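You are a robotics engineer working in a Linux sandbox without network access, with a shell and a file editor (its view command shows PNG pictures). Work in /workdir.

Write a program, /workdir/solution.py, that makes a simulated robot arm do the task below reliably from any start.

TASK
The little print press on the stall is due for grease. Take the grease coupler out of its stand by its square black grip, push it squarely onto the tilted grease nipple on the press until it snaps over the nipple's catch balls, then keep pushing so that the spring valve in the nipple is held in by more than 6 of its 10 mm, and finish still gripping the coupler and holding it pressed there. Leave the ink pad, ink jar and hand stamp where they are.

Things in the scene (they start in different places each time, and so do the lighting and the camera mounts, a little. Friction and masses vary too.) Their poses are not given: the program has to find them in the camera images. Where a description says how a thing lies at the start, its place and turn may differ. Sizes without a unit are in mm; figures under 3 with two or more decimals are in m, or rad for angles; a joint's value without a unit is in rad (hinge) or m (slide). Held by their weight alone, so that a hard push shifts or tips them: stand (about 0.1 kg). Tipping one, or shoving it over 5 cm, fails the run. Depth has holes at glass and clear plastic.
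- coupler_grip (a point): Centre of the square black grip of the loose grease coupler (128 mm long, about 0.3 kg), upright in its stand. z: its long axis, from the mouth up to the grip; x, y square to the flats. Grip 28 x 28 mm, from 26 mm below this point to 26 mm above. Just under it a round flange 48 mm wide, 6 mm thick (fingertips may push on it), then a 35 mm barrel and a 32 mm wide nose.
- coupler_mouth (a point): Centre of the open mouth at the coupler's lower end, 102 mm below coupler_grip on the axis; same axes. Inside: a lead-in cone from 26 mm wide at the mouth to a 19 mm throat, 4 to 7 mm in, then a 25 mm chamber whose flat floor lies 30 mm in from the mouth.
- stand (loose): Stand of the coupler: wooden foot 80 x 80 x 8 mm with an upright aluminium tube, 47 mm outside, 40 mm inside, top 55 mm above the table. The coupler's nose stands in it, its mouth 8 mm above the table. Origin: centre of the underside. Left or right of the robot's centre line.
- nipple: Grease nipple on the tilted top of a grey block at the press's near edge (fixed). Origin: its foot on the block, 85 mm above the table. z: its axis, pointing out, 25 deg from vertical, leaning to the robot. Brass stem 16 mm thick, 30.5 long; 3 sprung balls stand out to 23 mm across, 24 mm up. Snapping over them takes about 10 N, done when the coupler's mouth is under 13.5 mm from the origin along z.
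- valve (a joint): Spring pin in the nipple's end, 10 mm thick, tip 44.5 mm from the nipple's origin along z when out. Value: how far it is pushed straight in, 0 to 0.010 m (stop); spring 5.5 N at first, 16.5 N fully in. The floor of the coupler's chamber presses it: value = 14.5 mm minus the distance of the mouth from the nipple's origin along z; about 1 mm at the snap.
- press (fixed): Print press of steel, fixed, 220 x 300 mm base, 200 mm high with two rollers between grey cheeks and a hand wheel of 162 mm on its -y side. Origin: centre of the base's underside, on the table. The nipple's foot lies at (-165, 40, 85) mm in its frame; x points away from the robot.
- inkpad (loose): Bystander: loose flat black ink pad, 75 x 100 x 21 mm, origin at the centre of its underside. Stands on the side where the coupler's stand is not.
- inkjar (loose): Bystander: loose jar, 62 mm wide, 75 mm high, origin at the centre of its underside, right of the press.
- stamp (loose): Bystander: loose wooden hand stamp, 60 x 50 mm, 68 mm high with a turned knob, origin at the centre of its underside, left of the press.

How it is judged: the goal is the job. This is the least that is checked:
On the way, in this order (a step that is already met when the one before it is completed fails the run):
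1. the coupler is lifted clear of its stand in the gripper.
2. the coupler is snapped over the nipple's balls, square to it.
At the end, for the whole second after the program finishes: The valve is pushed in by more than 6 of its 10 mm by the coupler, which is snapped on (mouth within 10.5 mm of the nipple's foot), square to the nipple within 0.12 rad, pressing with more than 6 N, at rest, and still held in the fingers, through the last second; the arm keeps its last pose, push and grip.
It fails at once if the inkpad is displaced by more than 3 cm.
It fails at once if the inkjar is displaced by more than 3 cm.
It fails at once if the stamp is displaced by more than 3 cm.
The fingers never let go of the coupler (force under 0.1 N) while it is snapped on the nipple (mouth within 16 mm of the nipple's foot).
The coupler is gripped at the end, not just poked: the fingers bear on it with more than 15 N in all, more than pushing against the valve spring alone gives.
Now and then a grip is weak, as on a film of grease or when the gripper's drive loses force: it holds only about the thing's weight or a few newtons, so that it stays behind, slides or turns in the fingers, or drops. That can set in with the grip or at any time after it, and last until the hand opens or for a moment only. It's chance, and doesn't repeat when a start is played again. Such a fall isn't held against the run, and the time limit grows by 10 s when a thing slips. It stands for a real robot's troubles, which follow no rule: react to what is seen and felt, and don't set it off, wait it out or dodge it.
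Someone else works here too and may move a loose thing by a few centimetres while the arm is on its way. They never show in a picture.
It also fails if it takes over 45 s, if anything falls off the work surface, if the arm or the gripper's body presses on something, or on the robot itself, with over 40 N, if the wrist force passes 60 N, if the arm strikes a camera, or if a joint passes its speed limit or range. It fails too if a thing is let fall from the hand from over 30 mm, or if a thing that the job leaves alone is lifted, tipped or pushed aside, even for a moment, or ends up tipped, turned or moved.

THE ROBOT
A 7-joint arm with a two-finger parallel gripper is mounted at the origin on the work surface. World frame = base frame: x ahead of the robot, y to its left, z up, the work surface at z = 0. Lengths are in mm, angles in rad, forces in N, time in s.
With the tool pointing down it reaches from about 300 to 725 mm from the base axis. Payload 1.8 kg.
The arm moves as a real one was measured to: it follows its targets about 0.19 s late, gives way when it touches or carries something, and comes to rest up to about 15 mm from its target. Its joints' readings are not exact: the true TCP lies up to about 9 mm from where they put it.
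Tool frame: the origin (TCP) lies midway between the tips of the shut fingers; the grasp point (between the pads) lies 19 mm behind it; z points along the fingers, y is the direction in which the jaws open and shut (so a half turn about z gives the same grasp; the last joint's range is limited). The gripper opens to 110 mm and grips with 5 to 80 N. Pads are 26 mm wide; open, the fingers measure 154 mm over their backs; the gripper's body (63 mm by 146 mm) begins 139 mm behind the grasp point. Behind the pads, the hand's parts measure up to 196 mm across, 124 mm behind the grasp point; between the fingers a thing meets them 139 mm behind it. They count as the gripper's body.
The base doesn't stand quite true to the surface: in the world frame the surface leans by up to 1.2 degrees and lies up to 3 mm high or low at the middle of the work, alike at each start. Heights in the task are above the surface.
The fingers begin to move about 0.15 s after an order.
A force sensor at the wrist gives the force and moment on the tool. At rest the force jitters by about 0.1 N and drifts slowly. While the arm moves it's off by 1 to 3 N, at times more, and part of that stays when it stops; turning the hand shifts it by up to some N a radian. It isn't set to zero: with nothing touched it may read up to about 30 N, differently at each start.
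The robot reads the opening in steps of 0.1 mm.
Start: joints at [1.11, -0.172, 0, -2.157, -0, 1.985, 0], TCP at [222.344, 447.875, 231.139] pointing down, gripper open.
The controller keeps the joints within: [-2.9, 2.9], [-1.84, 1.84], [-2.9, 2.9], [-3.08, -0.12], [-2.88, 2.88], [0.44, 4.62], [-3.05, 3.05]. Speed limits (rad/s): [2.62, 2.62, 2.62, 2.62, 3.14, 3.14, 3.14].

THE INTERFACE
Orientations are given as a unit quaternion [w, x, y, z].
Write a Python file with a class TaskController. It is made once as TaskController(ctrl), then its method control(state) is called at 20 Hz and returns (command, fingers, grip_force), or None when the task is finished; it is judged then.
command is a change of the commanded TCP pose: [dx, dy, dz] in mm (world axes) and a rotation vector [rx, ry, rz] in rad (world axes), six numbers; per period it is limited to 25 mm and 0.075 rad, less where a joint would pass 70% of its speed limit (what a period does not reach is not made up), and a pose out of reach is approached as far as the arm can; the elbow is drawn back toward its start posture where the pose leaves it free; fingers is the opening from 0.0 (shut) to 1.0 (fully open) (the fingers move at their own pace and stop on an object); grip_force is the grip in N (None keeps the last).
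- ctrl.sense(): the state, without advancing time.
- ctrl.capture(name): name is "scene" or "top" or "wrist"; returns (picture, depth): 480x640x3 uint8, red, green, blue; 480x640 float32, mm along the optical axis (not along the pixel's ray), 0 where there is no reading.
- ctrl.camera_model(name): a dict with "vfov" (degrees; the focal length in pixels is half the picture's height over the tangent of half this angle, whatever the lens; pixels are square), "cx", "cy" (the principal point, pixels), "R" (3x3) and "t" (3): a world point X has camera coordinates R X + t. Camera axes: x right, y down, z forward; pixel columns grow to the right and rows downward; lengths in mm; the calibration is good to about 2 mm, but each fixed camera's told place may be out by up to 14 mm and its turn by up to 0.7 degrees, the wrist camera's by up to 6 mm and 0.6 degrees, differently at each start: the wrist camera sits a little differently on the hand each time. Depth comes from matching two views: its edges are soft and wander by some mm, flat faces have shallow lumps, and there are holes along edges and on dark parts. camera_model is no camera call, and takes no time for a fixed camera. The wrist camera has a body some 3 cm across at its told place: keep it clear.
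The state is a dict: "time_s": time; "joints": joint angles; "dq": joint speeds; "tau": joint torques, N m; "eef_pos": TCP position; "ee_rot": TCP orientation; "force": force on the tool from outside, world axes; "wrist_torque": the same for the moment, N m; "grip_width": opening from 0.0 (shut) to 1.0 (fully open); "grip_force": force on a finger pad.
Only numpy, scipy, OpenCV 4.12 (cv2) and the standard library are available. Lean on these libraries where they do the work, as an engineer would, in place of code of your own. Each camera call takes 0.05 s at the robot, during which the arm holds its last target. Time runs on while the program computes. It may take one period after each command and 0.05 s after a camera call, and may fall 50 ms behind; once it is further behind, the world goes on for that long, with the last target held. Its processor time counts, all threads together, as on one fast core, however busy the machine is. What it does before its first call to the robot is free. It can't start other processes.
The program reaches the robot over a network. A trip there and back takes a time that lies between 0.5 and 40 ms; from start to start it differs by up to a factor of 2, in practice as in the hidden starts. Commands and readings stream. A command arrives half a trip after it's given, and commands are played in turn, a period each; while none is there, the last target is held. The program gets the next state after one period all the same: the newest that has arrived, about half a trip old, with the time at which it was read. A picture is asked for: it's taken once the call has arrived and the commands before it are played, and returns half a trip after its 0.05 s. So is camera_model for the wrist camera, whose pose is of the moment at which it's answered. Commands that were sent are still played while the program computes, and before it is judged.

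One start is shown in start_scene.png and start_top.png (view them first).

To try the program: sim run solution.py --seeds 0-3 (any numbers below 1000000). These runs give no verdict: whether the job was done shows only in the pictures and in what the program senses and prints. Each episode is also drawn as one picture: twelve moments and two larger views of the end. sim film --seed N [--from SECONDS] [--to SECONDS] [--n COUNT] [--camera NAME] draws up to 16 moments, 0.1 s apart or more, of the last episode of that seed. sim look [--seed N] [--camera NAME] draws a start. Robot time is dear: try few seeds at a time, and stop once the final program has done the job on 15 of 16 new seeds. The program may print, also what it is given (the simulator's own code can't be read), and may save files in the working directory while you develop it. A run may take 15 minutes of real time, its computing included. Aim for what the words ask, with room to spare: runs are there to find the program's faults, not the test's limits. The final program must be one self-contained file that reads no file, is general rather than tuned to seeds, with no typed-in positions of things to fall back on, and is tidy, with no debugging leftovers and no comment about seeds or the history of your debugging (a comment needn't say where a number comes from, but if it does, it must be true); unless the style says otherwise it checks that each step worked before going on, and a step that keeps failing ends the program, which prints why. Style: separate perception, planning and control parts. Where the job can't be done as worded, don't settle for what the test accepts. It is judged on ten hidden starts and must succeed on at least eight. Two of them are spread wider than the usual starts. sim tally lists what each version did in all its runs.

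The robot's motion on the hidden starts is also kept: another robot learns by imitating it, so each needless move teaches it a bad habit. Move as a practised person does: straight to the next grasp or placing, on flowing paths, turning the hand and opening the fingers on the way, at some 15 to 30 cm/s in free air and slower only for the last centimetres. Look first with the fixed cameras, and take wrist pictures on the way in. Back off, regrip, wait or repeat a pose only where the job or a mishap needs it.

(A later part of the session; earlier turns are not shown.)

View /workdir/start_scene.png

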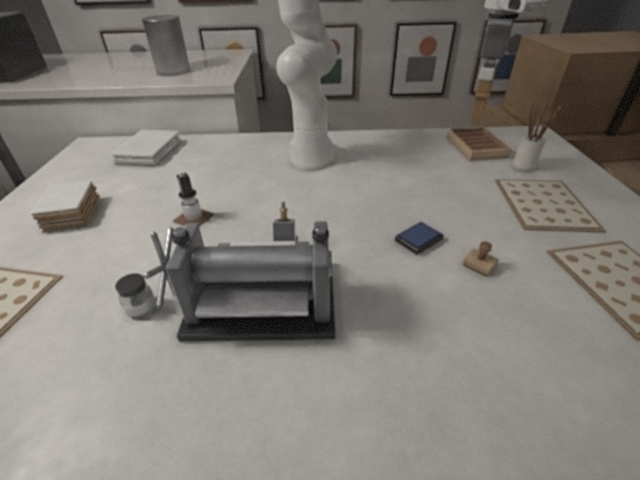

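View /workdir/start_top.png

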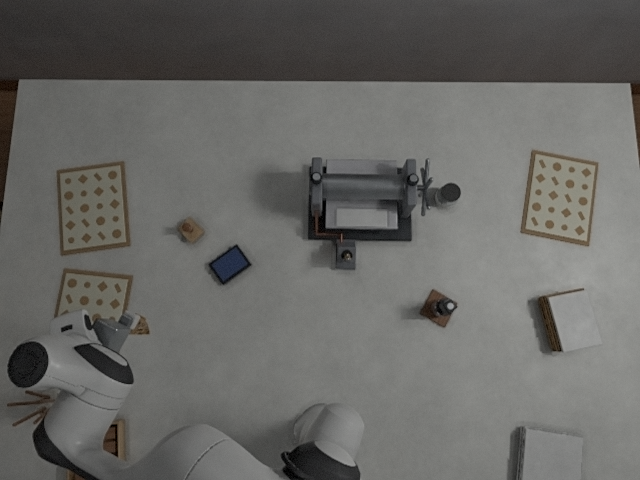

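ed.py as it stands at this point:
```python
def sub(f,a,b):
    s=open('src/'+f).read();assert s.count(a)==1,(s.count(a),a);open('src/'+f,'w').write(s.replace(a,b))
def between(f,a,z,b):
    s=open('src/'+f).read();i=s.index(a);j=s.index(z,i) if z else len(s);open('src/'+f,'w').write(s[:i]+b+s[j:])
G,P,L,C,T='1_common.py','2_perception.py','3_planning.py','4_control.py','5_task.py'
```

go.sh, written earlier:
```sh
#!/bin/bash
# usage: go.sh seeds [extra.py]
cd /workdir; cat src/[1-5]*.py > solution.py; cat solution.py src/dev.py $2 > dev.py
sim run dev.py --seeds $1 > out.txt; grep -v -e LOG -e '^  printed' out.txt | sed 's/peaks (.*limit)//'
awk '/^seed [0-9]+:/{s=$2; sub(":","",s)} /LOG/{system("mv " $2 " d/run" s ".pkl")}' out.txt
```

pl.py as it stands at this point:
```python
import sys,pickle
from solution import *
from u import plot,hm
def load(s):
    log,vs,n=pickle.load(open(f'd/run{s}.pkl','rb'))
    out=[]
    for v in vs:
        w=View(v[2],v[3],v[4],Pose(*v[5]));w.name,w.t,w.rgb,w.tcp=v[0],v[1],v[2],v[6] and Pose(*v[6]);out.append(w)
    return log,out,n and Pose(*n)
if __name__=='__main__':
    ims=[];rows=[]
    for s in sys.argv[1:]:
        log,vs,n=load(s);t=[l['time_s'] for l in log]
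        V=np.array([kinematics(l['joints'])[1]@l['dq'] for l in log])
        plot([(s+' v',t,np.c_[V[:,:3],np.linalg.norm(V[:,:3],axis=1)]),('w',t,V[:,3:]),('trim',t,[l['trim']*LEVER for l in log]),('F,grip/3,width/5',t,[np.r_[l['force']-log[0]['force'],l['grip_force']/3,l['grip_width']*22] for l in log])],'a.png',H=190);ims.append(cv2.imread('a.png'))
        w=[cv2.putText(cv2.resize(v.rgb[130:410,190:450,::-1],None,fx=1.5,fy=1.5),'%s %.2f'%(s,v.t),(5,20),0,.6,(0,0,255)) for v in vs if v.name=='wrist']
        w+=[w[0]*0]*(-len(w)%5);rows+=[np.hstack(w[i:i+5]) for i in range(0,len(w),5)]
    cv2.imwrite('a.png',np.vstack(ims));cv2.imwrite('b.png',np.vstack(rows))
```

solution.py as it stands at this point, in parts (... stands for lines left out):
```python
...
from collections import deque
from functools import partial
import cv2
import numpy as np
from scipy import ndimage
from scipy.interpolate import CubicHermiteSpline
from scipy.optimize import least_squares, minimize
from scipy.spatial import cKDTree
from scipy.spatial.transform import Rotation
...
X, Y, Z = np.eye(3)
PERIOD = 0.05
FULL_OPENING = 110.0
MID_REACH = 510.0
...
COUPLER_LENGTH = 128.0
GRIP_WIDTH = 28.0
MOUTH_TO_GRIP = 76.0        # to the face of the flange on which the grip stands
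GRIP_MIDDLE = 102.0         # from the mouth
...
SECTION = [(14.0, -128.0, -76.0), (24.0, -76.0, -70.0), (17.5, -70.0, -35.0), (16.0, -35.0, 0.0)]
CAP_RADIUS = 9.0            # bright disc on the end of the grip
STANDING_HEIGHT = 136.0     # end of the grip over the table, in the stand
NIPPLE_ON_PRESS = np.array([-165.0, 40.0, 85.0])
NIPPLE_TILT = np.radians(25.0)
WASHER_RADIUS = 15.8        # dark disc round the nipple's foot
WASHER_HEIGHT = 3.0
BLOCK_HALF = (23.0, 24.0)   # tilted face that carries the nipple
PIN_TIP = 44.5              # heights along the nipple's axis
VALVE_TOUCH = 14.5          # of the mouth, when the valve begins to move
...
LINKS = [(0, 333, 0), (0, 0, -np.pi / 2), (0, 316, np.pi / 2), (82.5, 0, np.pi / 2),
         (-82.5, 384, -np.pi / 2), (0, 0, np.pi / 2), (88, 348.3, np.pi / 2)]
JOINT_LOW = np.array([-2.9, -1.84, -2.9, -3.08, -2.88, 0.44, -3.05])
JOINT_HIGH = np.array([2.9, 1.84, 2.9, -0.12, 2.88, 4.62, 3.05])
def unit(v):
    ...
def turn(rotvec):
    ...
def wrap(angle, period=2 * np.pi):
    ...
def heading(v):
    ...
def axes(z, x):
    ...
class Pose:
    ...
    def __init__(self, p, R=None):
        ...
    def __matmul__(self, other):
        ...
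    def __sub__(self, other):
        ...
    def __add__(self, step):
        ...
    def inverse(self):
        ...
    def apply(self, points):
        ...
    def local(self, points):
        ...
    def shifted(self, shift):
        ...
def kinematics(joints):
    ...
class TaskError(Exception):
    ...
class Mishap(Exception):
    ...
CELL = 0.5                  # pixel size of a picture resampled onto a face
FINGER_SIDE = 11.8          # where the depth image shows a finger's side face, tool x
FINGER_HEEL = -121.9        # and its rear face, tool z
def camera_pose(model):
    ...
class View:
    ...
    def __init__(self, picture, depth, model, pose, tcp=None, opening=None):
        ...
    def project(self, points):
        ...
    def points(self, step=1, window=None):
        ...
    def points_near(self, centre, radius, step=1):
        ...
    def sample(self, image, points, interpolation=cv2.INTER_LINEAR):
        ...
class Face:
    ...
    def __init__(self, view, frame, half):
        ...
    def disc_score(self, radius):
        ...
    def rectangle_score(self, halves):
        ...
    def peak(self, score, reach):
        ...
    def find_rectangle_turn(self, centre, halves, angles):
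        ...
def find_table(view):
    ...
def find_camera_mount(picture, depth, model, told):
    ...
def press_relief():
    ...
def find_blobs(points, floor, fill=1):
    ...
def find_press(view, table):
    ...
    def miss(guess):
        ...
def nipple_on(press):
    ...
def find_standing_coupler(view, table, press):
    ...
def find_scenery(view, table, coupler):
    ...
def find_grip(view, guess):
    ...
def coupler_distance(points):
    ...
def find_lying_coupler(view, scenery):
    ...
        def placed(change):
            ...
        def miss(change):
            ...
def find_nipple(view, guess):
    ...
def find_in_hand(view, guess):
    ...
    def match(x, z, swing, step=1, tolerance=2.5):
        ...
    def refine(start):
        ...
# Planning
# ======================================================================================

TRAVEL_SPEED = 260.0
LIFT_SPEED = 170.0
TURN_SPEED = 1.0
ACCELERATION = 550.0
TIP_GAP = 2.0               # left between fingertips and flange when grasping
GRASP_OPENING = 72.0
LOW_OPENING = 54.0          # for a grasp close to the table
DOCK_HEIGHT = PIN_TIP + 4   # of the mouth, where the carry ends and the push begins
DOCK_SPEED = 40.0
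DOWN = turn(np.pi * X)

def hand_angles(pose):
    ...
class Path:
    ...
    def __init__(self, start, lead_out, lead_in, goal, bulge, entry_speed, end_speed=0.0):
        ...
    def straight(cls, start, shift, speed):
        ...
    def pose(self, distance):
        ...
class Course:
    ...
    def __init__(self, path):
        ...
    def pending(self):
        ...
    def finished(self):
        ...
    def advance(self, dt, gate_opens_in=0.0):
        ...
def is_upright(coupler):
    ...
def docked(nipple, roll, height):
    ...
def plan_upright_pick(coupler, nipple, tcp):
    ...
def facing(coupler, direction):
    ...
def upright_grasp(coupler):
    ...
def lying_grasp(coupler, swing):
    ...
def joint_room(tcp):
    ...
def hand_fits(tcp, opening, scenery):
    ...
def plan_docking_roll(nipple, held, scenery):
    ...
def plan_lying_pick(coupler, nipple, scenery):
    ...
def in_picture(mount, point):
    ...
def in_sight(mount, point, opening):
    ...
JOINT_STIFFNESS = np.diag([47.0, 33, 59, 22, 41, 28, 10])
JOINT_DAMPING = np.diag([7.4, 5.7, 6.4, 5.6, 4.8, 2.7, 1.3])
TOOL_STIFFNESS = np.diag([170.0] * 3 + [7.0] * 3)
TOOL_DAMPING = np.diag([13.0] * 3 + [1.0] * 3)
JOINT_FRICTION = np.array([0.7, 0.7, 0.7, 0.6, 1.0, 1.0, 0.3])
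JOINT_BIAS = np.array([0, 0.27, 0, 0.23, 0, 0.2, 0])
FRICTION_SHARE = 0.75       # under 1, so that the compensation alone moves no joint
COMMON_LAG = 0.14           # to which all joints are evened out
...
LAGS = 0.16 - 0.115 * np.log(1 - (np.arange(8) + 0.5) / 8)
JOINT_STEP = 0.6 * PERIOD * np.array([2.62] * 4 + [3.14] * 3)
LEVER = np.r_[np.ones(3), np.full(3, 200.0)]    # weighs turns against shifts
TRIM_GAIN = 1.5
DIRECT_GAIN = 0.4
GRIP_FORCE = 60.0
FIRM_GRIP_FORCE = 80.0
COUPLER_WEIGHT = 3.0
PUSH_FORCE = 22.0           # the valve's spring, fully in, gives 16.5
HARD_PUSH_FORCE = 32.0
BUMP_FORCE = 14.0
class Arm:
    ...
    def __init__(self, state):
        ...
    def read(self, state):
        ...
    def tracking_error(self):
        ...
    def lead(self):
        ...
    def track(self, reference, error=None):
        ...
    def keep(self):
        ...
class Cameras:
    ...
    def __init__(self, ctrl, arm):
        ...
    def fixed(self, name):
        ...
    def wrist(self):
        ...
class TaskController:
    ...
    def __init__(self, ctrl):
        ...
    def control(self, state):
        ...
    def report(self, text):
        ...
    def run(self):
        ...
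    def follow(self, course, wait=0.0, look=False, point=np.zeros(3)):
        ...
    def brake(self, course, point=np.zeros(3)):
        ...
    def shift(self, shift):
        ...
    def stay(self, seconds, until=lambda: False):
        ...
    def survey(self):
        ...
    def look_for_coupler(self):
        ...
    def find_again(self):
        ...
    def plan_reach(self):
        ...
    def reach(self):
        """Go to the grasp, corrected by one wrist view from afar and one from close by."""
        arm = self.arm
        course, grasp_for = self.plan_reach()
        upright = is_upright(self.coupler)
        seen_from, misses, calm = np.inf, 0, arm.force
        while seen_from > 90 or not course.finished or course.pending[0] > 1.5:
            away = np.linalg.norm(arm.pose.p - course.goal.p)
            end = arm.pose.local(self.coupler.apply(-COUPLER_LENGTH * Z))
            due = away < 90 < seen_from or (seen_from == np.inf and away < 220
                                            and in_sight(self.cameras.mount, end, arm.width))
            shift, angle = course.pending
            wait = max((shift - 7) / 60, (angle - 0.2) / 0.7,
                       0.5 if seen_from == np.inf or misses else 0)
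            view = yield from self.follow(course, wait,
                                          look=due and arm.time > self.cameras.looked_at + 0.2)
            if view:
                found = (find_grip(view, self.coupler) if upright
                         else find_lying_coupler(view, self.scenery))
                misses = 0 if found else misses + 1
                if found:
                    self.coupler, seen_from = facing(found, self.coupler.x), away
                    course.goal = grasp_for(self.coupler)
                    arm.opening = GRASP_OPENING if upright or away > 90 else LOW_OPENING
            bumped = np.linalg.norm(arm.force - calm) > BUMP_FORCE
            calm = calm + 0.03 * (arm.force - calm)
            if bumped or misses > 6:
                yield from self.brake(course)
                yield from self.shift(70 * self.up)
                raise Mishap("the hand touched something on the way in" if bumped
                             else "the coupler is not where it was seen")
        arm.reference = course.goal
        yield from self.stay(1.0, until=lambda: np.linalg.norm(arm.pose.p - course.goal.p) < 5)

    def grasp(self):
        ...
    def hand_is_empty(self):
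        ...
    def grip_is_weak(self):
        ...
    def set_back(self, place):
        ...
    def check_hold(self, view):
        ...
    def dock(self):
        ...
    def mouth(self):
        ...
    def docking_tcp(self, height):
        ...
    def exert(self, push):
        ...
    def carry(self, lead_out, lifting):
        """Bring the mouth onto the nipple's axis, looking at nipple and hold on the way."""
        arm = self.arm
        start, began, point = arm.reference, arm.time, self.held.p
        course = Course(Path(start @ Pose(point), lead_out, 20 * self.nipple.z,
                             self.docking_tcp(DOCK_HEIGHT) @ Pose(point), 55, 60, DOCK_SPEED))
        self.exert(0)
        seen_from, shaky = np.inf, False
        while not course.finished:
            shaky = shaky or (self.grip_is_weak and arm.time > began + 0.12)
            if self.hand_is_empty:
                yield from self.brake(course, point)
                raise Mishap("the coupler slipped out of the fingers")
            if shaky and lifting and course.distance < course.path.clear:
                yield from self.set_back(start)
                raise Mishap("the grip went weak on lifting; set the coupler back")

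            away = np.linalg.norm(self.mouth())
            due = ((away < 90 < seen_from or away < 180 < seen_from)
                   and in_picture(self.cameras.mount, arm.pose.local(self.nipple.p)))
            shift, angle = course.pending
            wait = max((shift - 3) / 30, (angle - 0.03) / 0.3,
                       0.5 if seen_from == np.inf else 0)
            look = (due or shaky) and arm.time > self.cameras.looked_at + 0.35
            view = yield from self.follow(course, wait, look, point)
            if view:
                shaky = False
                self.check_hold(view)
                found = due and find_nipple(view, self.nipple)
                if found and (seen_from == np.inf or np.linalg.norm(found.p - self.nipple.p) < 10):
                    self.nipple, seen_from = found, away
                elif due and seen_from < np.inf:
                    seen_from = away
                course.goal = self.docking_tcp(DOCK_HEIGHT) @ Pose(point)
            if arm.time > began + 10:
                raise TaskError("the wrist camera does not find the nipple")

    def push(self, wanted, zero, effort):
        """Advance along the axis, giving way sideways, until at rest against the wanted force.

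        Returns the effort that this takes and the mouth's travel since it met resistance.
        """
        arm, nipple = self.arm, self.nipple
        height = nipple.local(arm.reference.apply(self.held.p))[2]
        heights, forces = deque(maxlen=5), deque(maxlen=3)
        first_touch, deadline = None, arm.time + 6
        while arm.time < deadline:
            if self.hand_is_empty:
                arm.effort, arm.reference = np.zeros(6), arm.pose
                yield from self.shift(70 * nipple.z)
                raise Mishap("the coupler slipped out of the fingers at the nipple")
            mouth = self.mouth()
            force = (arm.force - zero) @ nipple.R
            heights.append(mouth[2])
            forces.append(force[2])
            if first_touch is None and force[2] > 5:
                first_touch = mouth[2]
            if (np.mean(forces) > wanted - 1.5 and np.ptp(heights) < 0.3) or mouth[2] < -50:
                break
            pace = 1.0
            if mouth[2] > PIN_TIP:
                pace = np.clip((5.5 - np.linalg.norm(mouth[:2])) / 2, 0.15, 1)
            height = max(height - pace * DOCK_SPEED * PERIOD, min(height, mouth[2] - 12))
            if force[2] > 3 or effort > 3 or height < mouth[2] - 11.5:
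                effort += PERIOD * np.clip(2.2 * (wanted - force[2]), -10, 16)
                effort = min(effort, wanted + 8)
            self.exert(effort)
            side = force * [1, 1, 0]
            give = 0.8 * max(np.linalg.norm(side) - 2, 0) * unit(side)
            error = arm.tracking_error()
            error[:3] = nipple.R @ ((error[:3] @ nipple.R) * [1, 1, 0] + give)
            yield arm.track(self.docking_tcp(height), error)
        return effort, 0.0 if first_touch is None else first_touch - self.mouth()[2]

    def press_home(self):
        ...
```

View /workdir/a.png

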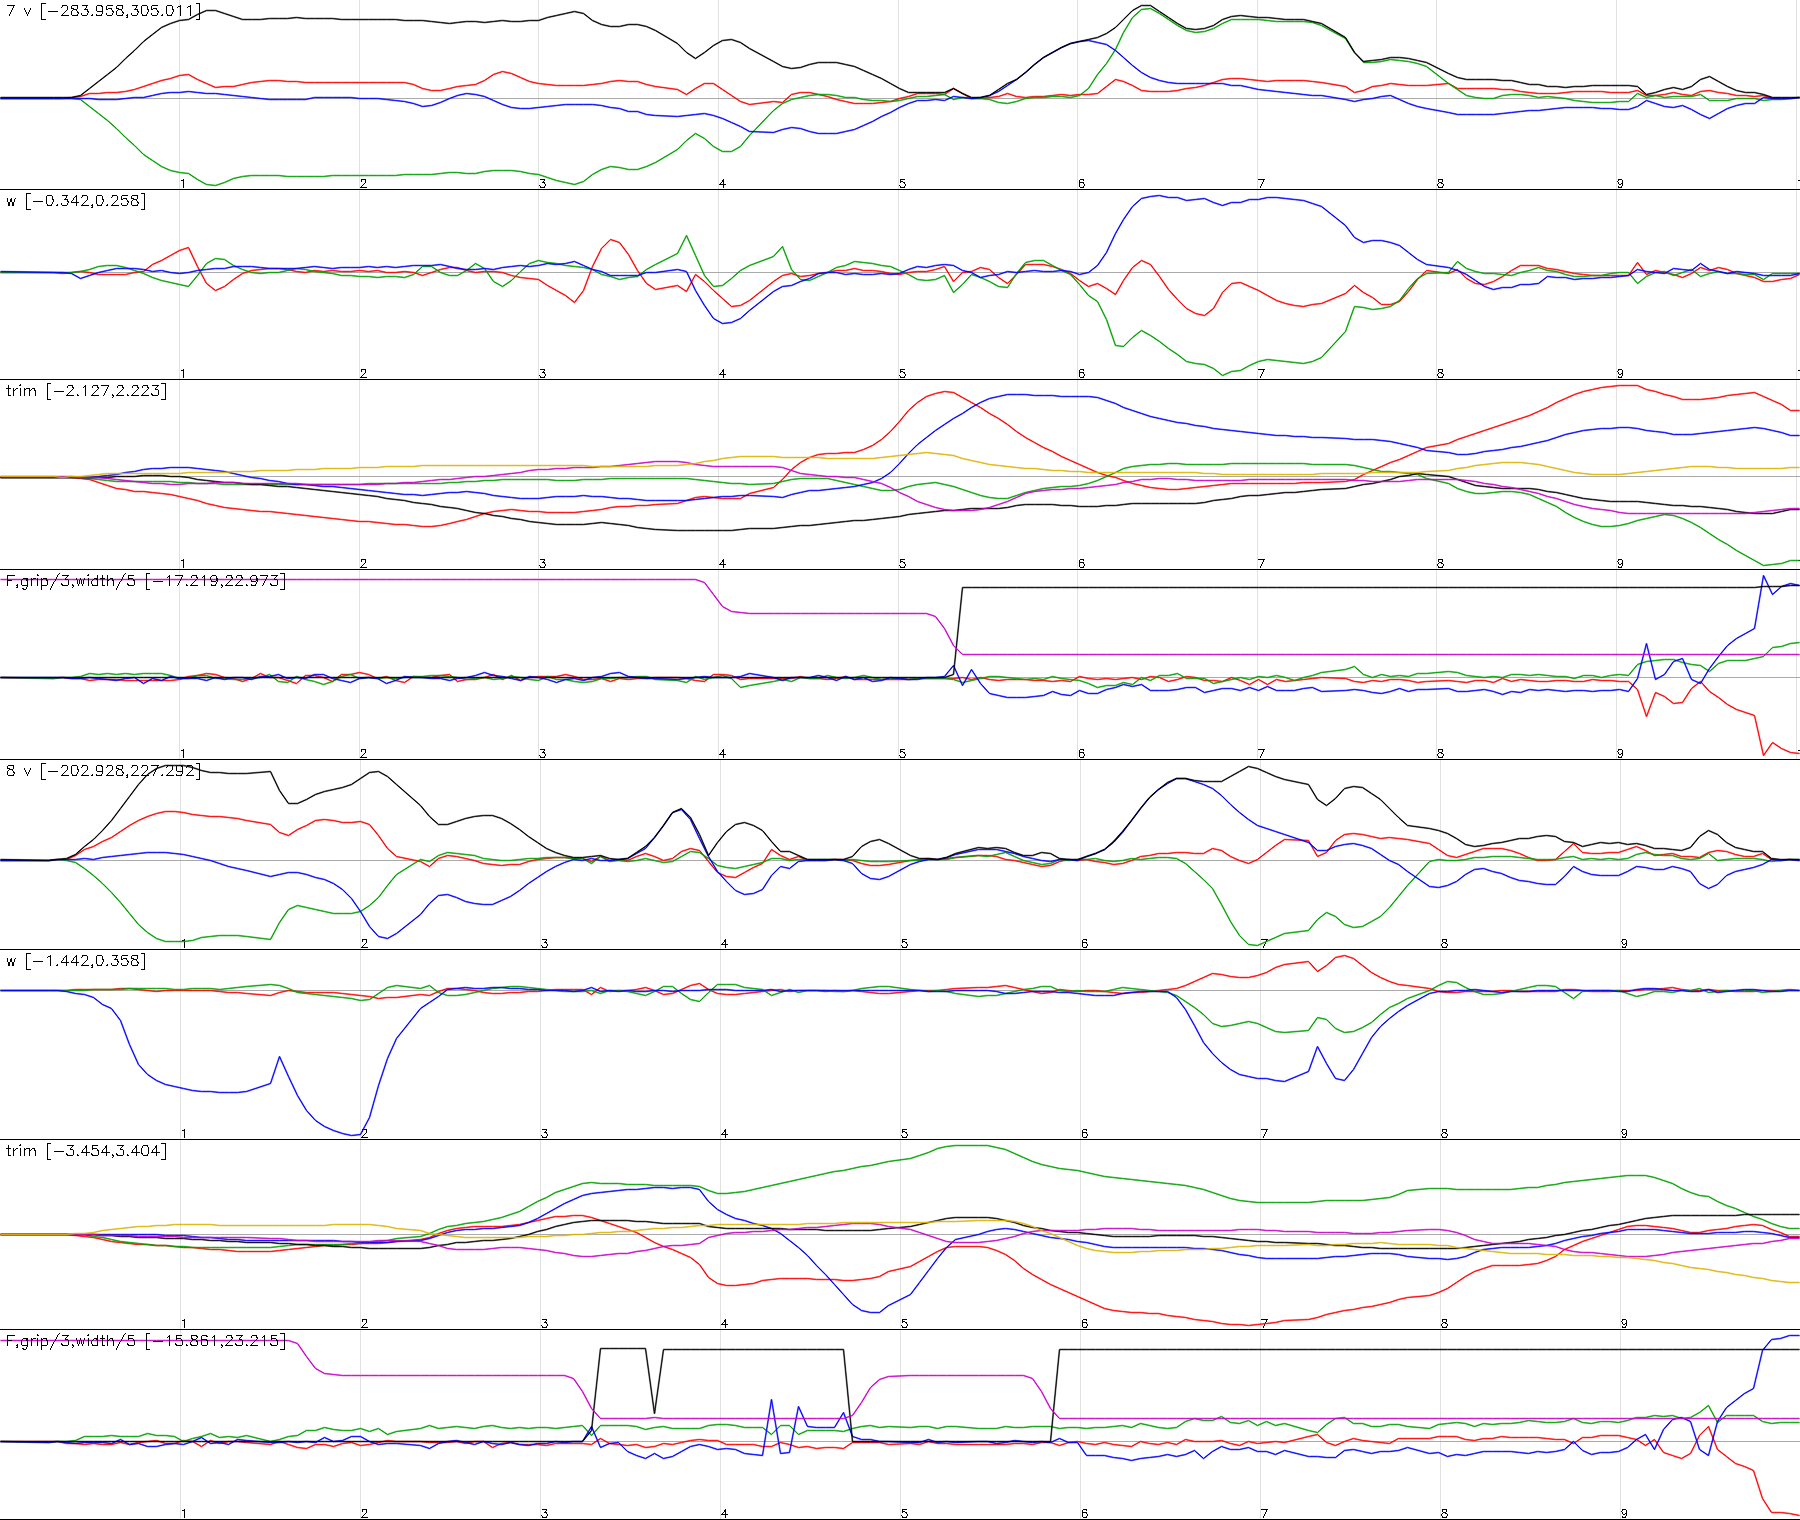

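```bash
cd /workdir; cat > t5.py <<'E'
from pl import *
np.set_printoptions(precision=1,suppress=True,linewidth=220)
for s in sys.argv[1:]:
    log,vs,n=load(s);L=[l for l in log if l['held']]
    m=np.array([n.local(kinematics(l['joints'])[0].apply(l['held'][0])) for l in L]);r=np.array([n.local(Pose(*l['ref']).apply(l['held'][0])) for l in L]);k=(m[:,2]<95)&(m[:,2]>22)&(np.hypot(m[:,0],m[:,1])<25)
    print(s);print(np.c_[m,r][k][::2].T)
E
python3 t5.py 7 8 9
python3 - <<'E'
from ed import *
sub(L,"TIP_GAP = 2.0 ","TIP_GAP = 4.5 ")
sub(T,"np.clip(2.2 * (wanted - force[2]), -10, 16)","np.clip(1.5 * (wanted - force[2]), -10, 11)")
sub(T,"""        yield from self.stay(1.0, until=lambda: np.linalg.norm(arm.pose.p - course.goal.p) < 5)""","""        yield from self.stay(1.0, until=lambda: np.linalg.norm(
            arm.pose.p - (course.goal.p + 2.5 * self.up)) < 4.5)""")
sub(T,"seen_from, shaky = np.inf, False","seen_from, weak_periods, shaky = np.inf, 0, False")
sub(T,"            shaky = shaky or (self.grip_is_weak and arm.time > began + 0.12)\n","            weak_periods = weak_periods + 1 if self.grip_is_weak and arm.time > began + 0.07 else 0\n            shaky = shaky or weak_periods > 0\n")
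sub(T,"if shaky and lifting","if weak_periods > 2 and lifting")
sub(T,"look = (due or shaky) and arm.time > self.cameras.looked_at + 0.35","""look = ((due or shaky and weak_periods not in (1, 2))
                    and arm.time > self.cameras.looked_at + 0.35)""")
E
cat > src/drop.py <<'E'
def _fault(s, out):
    if s.held is not None and not hasattr(s,'_t'): s._t = s.arm.time + 0.95 + (abs(s._log[0]['force'][0]) * 7 % 1) * 0.9; print('INJECT drop at', s._t)
    if hasattr(s,'_t') and 0 < s.arm.time - s._t < 0.25: return out[0], 0.3, out[2]
    return out
TaskController._fault = _fault
E
./go.sh 20-23 src/drop.py
```

```text
7
[[ -6.5  -3.9  -3.4  -2.9  -2.3  -2.   -2.4  -2.6  -2.1  -1.3  -0.6  -0.3   0.6   0.4   0.3]
 [-23.   -6.4  -3.   -2.4  -2.   -0.4   0.9   1.6   1.8   1.1   0.   -0.8   0.2   0.8   1.4]
 [ 84.6  77.4  71.5  65.3  59.3  53.9  49.4  45.5  41.8  38.1  34.2  30.2  27.1  25.3  22.2]
 [ -1.3  -0.9  -0.5  -0.2   0.    0.   -0.    0.    0.   -0.    0.   -0.   -0.   -0.    0. ]
 [ -1.9  -1.3  -0.7  -0.3   0.    0.   -0.    0.    0.   -0.    0.    0.   -0.   -0.    0. ]
 [ 66.7  59.4  53.9  49.3  47.3  43.3  39.3  35.3  31.3  27.3  23.3  19.3  15.3  13.3  10.2]]
8
[[-9.1 -4.7 -0.2 -1.  -2.9 -2.  -0.2  0.4 -1.2 -4.  -3.6 -2.2 -2.2 -2.   0.5  0.8  1.7]
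 [19.7  7.2 -1.6 -1.9 -2.  -2.  -1.7 -1.2 -0.9 -0.7 -0.4 -0.5 -0.5 -0.5  0.2  1.4  2.2]
 [90.2 88.7 79.9 73.  68.1 64.9 61.3 56.7 51.7 46.4 42.1 39.  35.  30.9 28.  25.4 23.2]
 [ 1.7  1.8  1.2  0.6  0.3  0.1 -0.   0.   0.   0.  -0.   0.   0.   0.   0.   0.  -0. ]
 [-3.2 -3.7 -2.4 -1.3 -0.6 -0.2  0.  -0.  -0.   0.  -0.  -0.   0.  -0.  -0.  -0.   0. ]
 [75.1 66.9 66.3 61.7 55.4 50.1 48.5 45.1 41.1 37.6 33.6 29.6 25.6 21.6 17.6 13.6 11.2]]
9
[[ 1.7 -0.1 -0.7 -0.1 -0.5 -1.7 -2.7 -3.2 -2.6 -1.4 -1.1 -1.3 -1.4  0.5  1.   0.9]
 [20.9  5.6  0.2 -1.1 -1.1 -0.5  0.6  1.9  2.9  2.7  2.1  1.2  0.7  0.4  0.1  0.1]
 [81.2 79.  75.7 70.6 63.6 56.3 50.3 45.8 42.3 39.1 35.6 31.8 27.9 24.9 23.5 22.4]
 [ 1.8  0.8  0.3  0.1 -0.   0.   0.   0.  -0.   0.  -0.  -0.   0.  -0.  -0.  -0. ]
 [-1.4 -1.2 -0.7 -0.3 -0.1 -0.  -0.  -0.   0.  -0.   0.   0.  -0.   0.   0.  -0. ]
 [71.1 63.1 56.7 50.9 48.6 45.9 41.9 38.1 34.1 30.1 26.1 22.1 18.1 14.1 11.5 10.4]]
seed 20: stopped at 9.48 s: the arm or the gripper's body pressed on something with over 40 N (9.48 s, 0.07 s of it while the program computed)
  : {'wrist_N': 4.43, 'joint_speed': 0.6}
    INJECT drop at 5.326855869816792
    5.7 s: the coupler has moved 5 mm in the hand
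    6.0 s: the coupler slipped out of the fingers
seed 21: ran (21.42 s, 0.07 s of it while the program computed)
  : {'wrist_N': 23.01, 'joint_speed': 0.58}
    INJECT drop at 5.1499432280552755
    5.8 s: the coupler slipped out of the fingers
    16.8 s: the coupler is not square on the nipple: mouth 32.7 mm from the nipple's foot, 0.01 rad off square, push 22 N, grip 80 N
    20.1 s: holding the valve in: mouth 3.0 mm from the nipple's foot, 0.01 rad off square, push 25 N, grip 80 N
seed 22: ran (22.18 s, 0.12 s of it while the program computed)
  : {'wrist_N': 21.57, 'joint_speed': 0.31}
    INJECT drop at 5.151691339315468
    5.9 s: the coupler slipped out of the fingers
    20.9 s: holding the valve in: mouth 3.9 mm from the nipple's foot, 0.02 rad off square, push 24 N, grip 80 N
seed 23: ran (22.37 s, 0.07 s of it while the program computed)
  : {'wrist_N': 23.73, 'joint_speed': 0.42}
    INJECT drop at 6.009324902530707
    6.7 s: the coupler slipped out of the fingers
    17.6 s: the coupler is not square on the nipple: mouth 1.6 mm from the nipple's foot, 0.02 rad off square, push 25 N, grip 80 N
    21.1 s: holding the valve in: mouth 4.4 mm from the nipple's foot, 0.01 rad off square, push 24 N, grip 80 N
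seed 20 drawn, picture: /workdir/pics/film_29_20.png
seed 21 drawn, picture: /workdir/pics/film_29_21.png
seed 22 drawn, picture: /workdir/pics/film_29_22.png
seed 23 drawn, picture: /workdir/pics/film_29_23.png
4 run
```

View /workdir/pics/film_29_20.png

View /workdir/pics/film_29_23.png

```bash
cd /workdir; sed -i 's/out.append(w)/w.opening=110*np.interp(v[1],[l["time_s"] for l in log],[l["grip_width"] for l in log]);out.append(w)/' pl.py; cat > t6.py <<'E'
from pl import *
np.set_printoptions(precision=2,suppress=True,linewidth=220)
W=[]
for s in sys.argv[1:]:
    log,vs,n=load(s);t=np.array([l['time_s'] for l in log])
    for v in vs[3:]:
        if v.name!='wrist':continue
        l=log[min(np.searchsorted(t,v.t)-1,len(t)-1)];h=Pose(*l['held']);f=l['grip_force']>1 and find_in_hand(v,h)
        print(s,v.t,'w %.1f'%v.opening,'cp',l['cp'][0],l['cp'][1][:,2],l['cp'][1][2,:2],'held',h.p,h.z,f and (h.local(f.p),f.z))
        if v.t>7.5:W.append(cv2.putText(v.rgb[20:420,160:480,::-1].copy(),'%s %.2f'%(s,v.t),(5,20),0,.6,(0,0,255)))
W+=[W[0]*0]*(-len(W)%6);cv2.imwrite('b.png',np.vstack([np.hstack(W[i:i+6]) for i in range(0,len(W),6)]))
E
python3 t6.py 21 22 23
```

View /workdir/b.png

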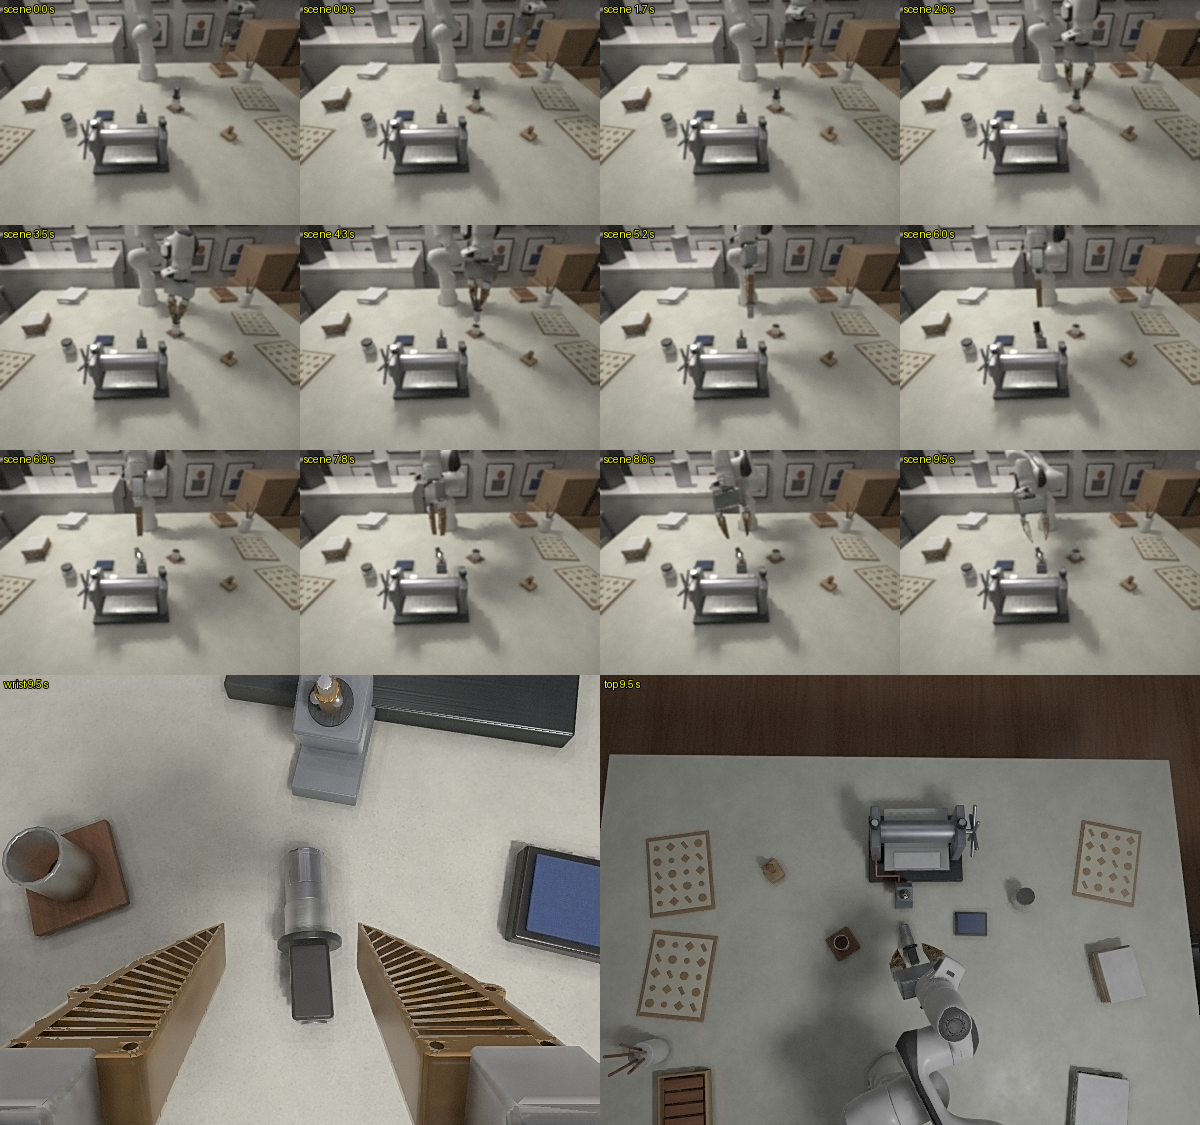

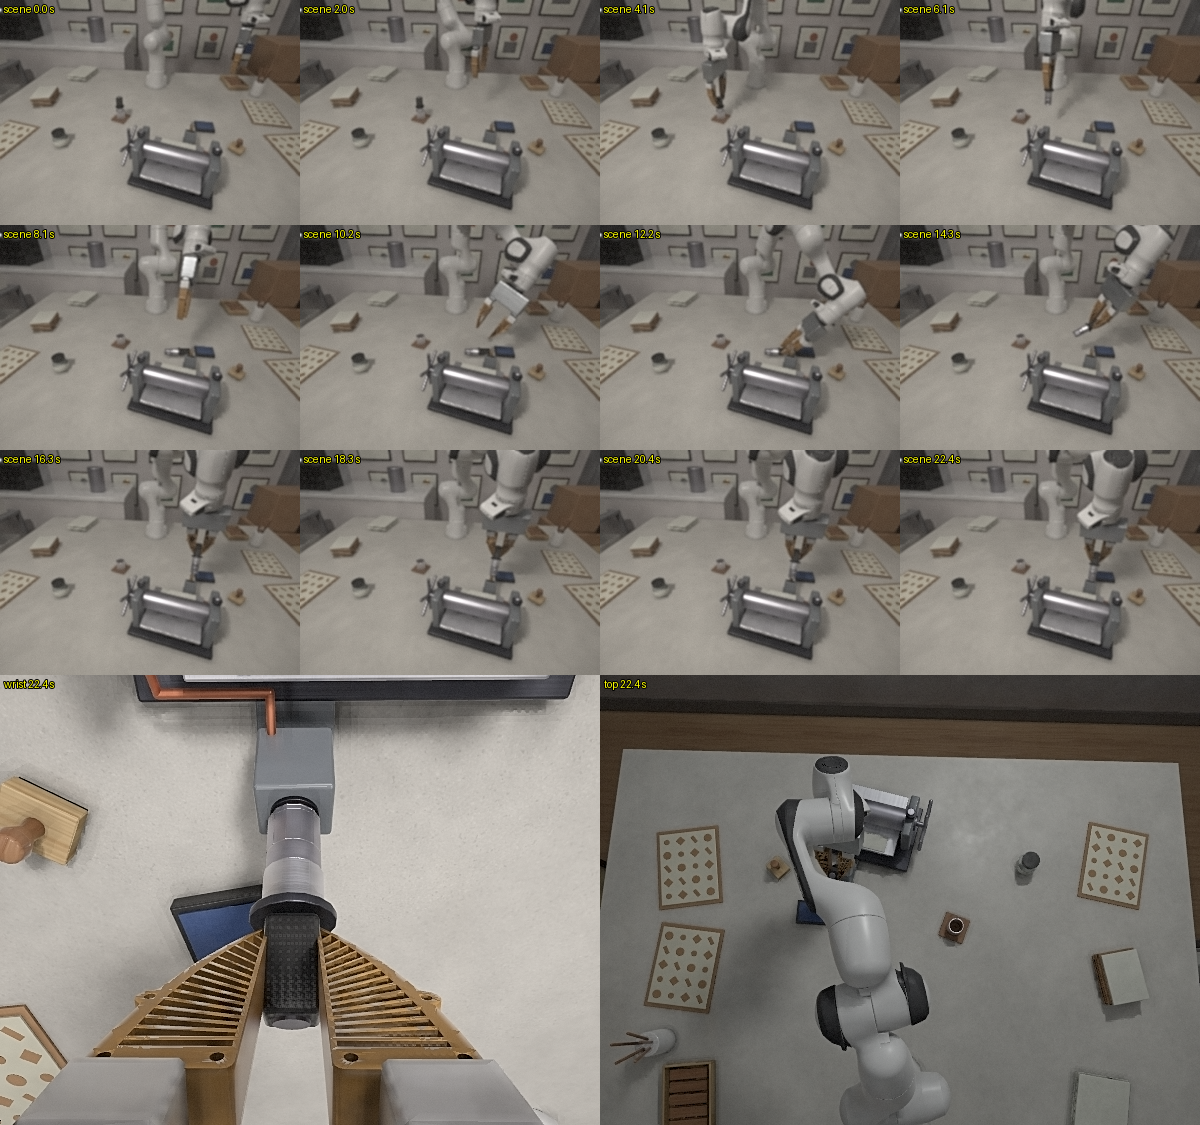

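```text
21 5.0583 w 25.7 cp [429.42 220.42  14.76] [-0.   -0.02 -1.  ] [0.01 0.01] held [-1.62  0.   79.74] [-0.  0.  1.] (array([-3.61,  0.  , -0.08]), array([-0.01,  0.  ,  1.  ]))
21 5.5917 w 25.7 cp [429.42 220.42  14.76] [-0.   -0.02 -1.  ] [0.01 0.01] held [-1.62  0.   79.74] [-0.  0.  1.] False
21 6.425 w 109.3 cp [429.42 220.42  14.76] [-0.   -0.02 -1.  ] [0.01 0.01] held [-1.62  0.   79.74] [-0.  0.  1.] False
21 6.8083 w 109.9 cp [429.42 220.42  14.76] [-0.   -0.02 -1.  ] [0.01 0.01] held [-1.62  0.   79.74] [-0.  0.  1.] False
21 7.1833 w 109.9 cp [570.44  41.95  20.6 ] [ 0.51  0.85 -0.13] [ 0.99 -0.05] held [-1.62  0.   79.74] [-0.  0.  1.] False
21 7.5583 w 109.9 cp [569.89  41.7   20.36] [ 0.5   0.85 -0.13] [ 0.99 -0.05] held [-1.62  0.   79.74] [-0.  0.  1.] False
21 10.7333 w 72.0 cp [562.84  39.93  12.71] [ 0.51  0.85 -0.14] [0.99 0.01] held [-1.62  0.   79.74] [-0.  0.  1.] False
21 12.7167 w 25.6 cp [562.84  39.93  12.71] [ 0.51  0.85 -0.14] [0.99 0.01] held [69.87  0.   59.47] [0.71 0.   0.71] (array([ 0.89,  0.  , -0.01]), array([0.71, 0.  , 0.71]))
21 16.75 w 25.6 cp [562.84  39.93  12.71] [ 0.51  0.85 -0.14] [0.99 0.01] held [70.19  0.   59.79] [0.71 0.   0.71] (array([ 1.68,  0.  , -0.  ]), array([0.71, 0.  , 0.7 ]))
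21 17.2833 w 25.6 cp [562.84  39.93  12.71] [ 0.51  0.85 -0.14] [0.99 0.01] held [70.17  0.   59.77] [0.71 0.   0.71] (array([ 1.47,  0.  , -0.01]), array([0.71, 0.  , 0.7 ]))
21 20.1083 w 25.6 cp [562.84  39.93  12.71] [ 0.51  0.85 -0.14] [0.99 0.01] held [70.36  0.   59.96] [0.71 0.   0.71] (array([ 1.57,  0.  , -0.14]), array([0.71, 0.  , 0.7 ]))
22 5.5917 w 21.5 cp [416.76 201.53  14.23] [ 0.01 -0.01 -1.  ] [0.   0.01] held [-0.2  -0.   79.69] [0. 0. 1.] False
22 6.5167 w 109.2 cp [416.76 201.53  14.23] [ 0.01 -0.01 -1.  ] [0.   0.01] held [-0.2  -0.   79.69] [0. 0. 1.] False
22 6.9 w 109.9 cp [416.76 201.53  14.23] [ 0.01 -0.01 -1.  ] [0.   0.01] held [-0.2  -0.   79.69] [0. 0. 1.] False
22 7.275 w 109.9 cp [416.76 201.53  14.23] [ 0.01 -0.01 -1.  ] [0.   0.01] held [-0.2  -0.   79.69] [0. 0. 1.] False
22 7.6583 w 109.9 cp [475.81  31.31  17.4 ] [-0.99  0.02 -0.1 ] [0.41 0.9 ] held [-0.2  -0.   79.69] [0. 0. 1.] False
22 9.1333 w 109.9 cp [478.84  31.82  18.79] [-0.99  0.   -0.1 ] [0.31 0.95] held [-0.2  -0.   79.69] [0. 0. 1.] False
22 12.8667 w 72.0 cp [478.31  33.97  19.  ] [-0.99  0.03 -0.11] [0.21 0.97] held [-0.2  -0.   79.69] [0. 0. 1.] False
22 15.6417 w 25.5 cp [478.31  33.97  19.  ] [-0.99  0.03 -0.11] [0.21 0.97] held [87.5   0.   33.63] [0.91 0.   0.42] (array([-0.42,  0.  , -0.  ]), array([0.9 , 0.  , 0.43]))
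22 20.875 w 25.5 cp [478.31  33.97  19.  ] [-0.99  0.03 -0.11] [0.21 0.97] held [87.52  0.   33.64] [0.91 0.   0.42] (array([-0.17,  0.  ,  0.  ]), array([0.91, 0.  , 0.42]))
23 6.4583 w 27.5 cp [ 441.85 -191.45   13.6 ] [-0.01 -0.03 -1.  ] [-0.03 -0.  ] held [ 1.31  0.   79.98] [0. 0. 1.] False
23 7.3333 w 109.2 cp [ 441.85 -191.45   13.6 ] [-0.01 -0.03 -1.  ] [-0.03 -0.  ] held [ 1.31  0.   79.98] [0. 0. 1.] False
23 7.7167 w 109.9 cp [514.9   58.05  20.53] [-0.05 -0.99 -0.09] [1.   0.01] held [ 1.31  0.   79.98] [0. 0. 1.] False
23 8.1 w 109.9 cp [514.57  58.05  19.99] [-0.05 -0.99 -0.1 ] [1.   0.02] held [ 1.31  0.   79.98] [0. 0. 1.] False
23 11.2833 w 72.0 cp [516.03  62.93  18.7 ] [-0.04 -0.99 -0.12] [ 0.99 -0.02] held [ 1.31  0.   79.98] [0. 0. 1.] False
23 13.3667 w 25.5 cp [516.03  62.93  18.7 ] [-0.04 -0.99 -0.12] [ 0.99 -0.02] held [65.5   0.   57.35] [0.71 0.   0.71] (array([-0.12,  0.  , -0.02]), array([0.71, 0.  , 0.71]))
23 13.9 w 25.5 cp [516.03  62.93  18.7 ] [-0.04 -0.99 -0.12] [ 0.99 -0.02] held [65.31  0.   57.15] [0.71 0.   0.71] (array([-0.28,  0.  ,  0.02]), array([0.7 , 0.  , 0.71]))
23 15.4833 w 25.5 cp [516.03  62.93  18.7 ] [-0.04 -0.99 -0.12] [ 0.99 -0.02] held [65.67  0.   57.52] [0.71 0.   0.71] (array([-0.29,  0.  ,  0.  ]), array([0.7 , 0.  , 0.71]))
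23 17.5667 w 25.6 cp [516.03  62.93  18.7 ] [-0.04 -0.99 -0.12] [ 0.99 -0.02] held [65.71  0.   57.56] [0.71 0.   0.71] (array([-0.06,  0.  ,  0.  ]), array([0.7 , 0.  , 0.71]))
23 18.0917 w 25.6 cp [516.03  62.93  18.7 ] [-0.04 -0.99 -0.12] [ 0.99 -0.02] held [65.7   0.   57.54] [0.71 0.   0.71] (array([-0.75,  0.  , -0.  ]), array([0.7 , 0.  , 0.71]))
23 21.0667 w 25.5 cp [516.03  62.93  18.7 ] [-0.04 -0.99 -0.12] [ 0.99 -0.02] held [65.72  0.   57.57] [0.71 0.   0.71] (array([-0.13,  0.  , -0.  ]), array([0.7 , 0.  , 0.71]))
```

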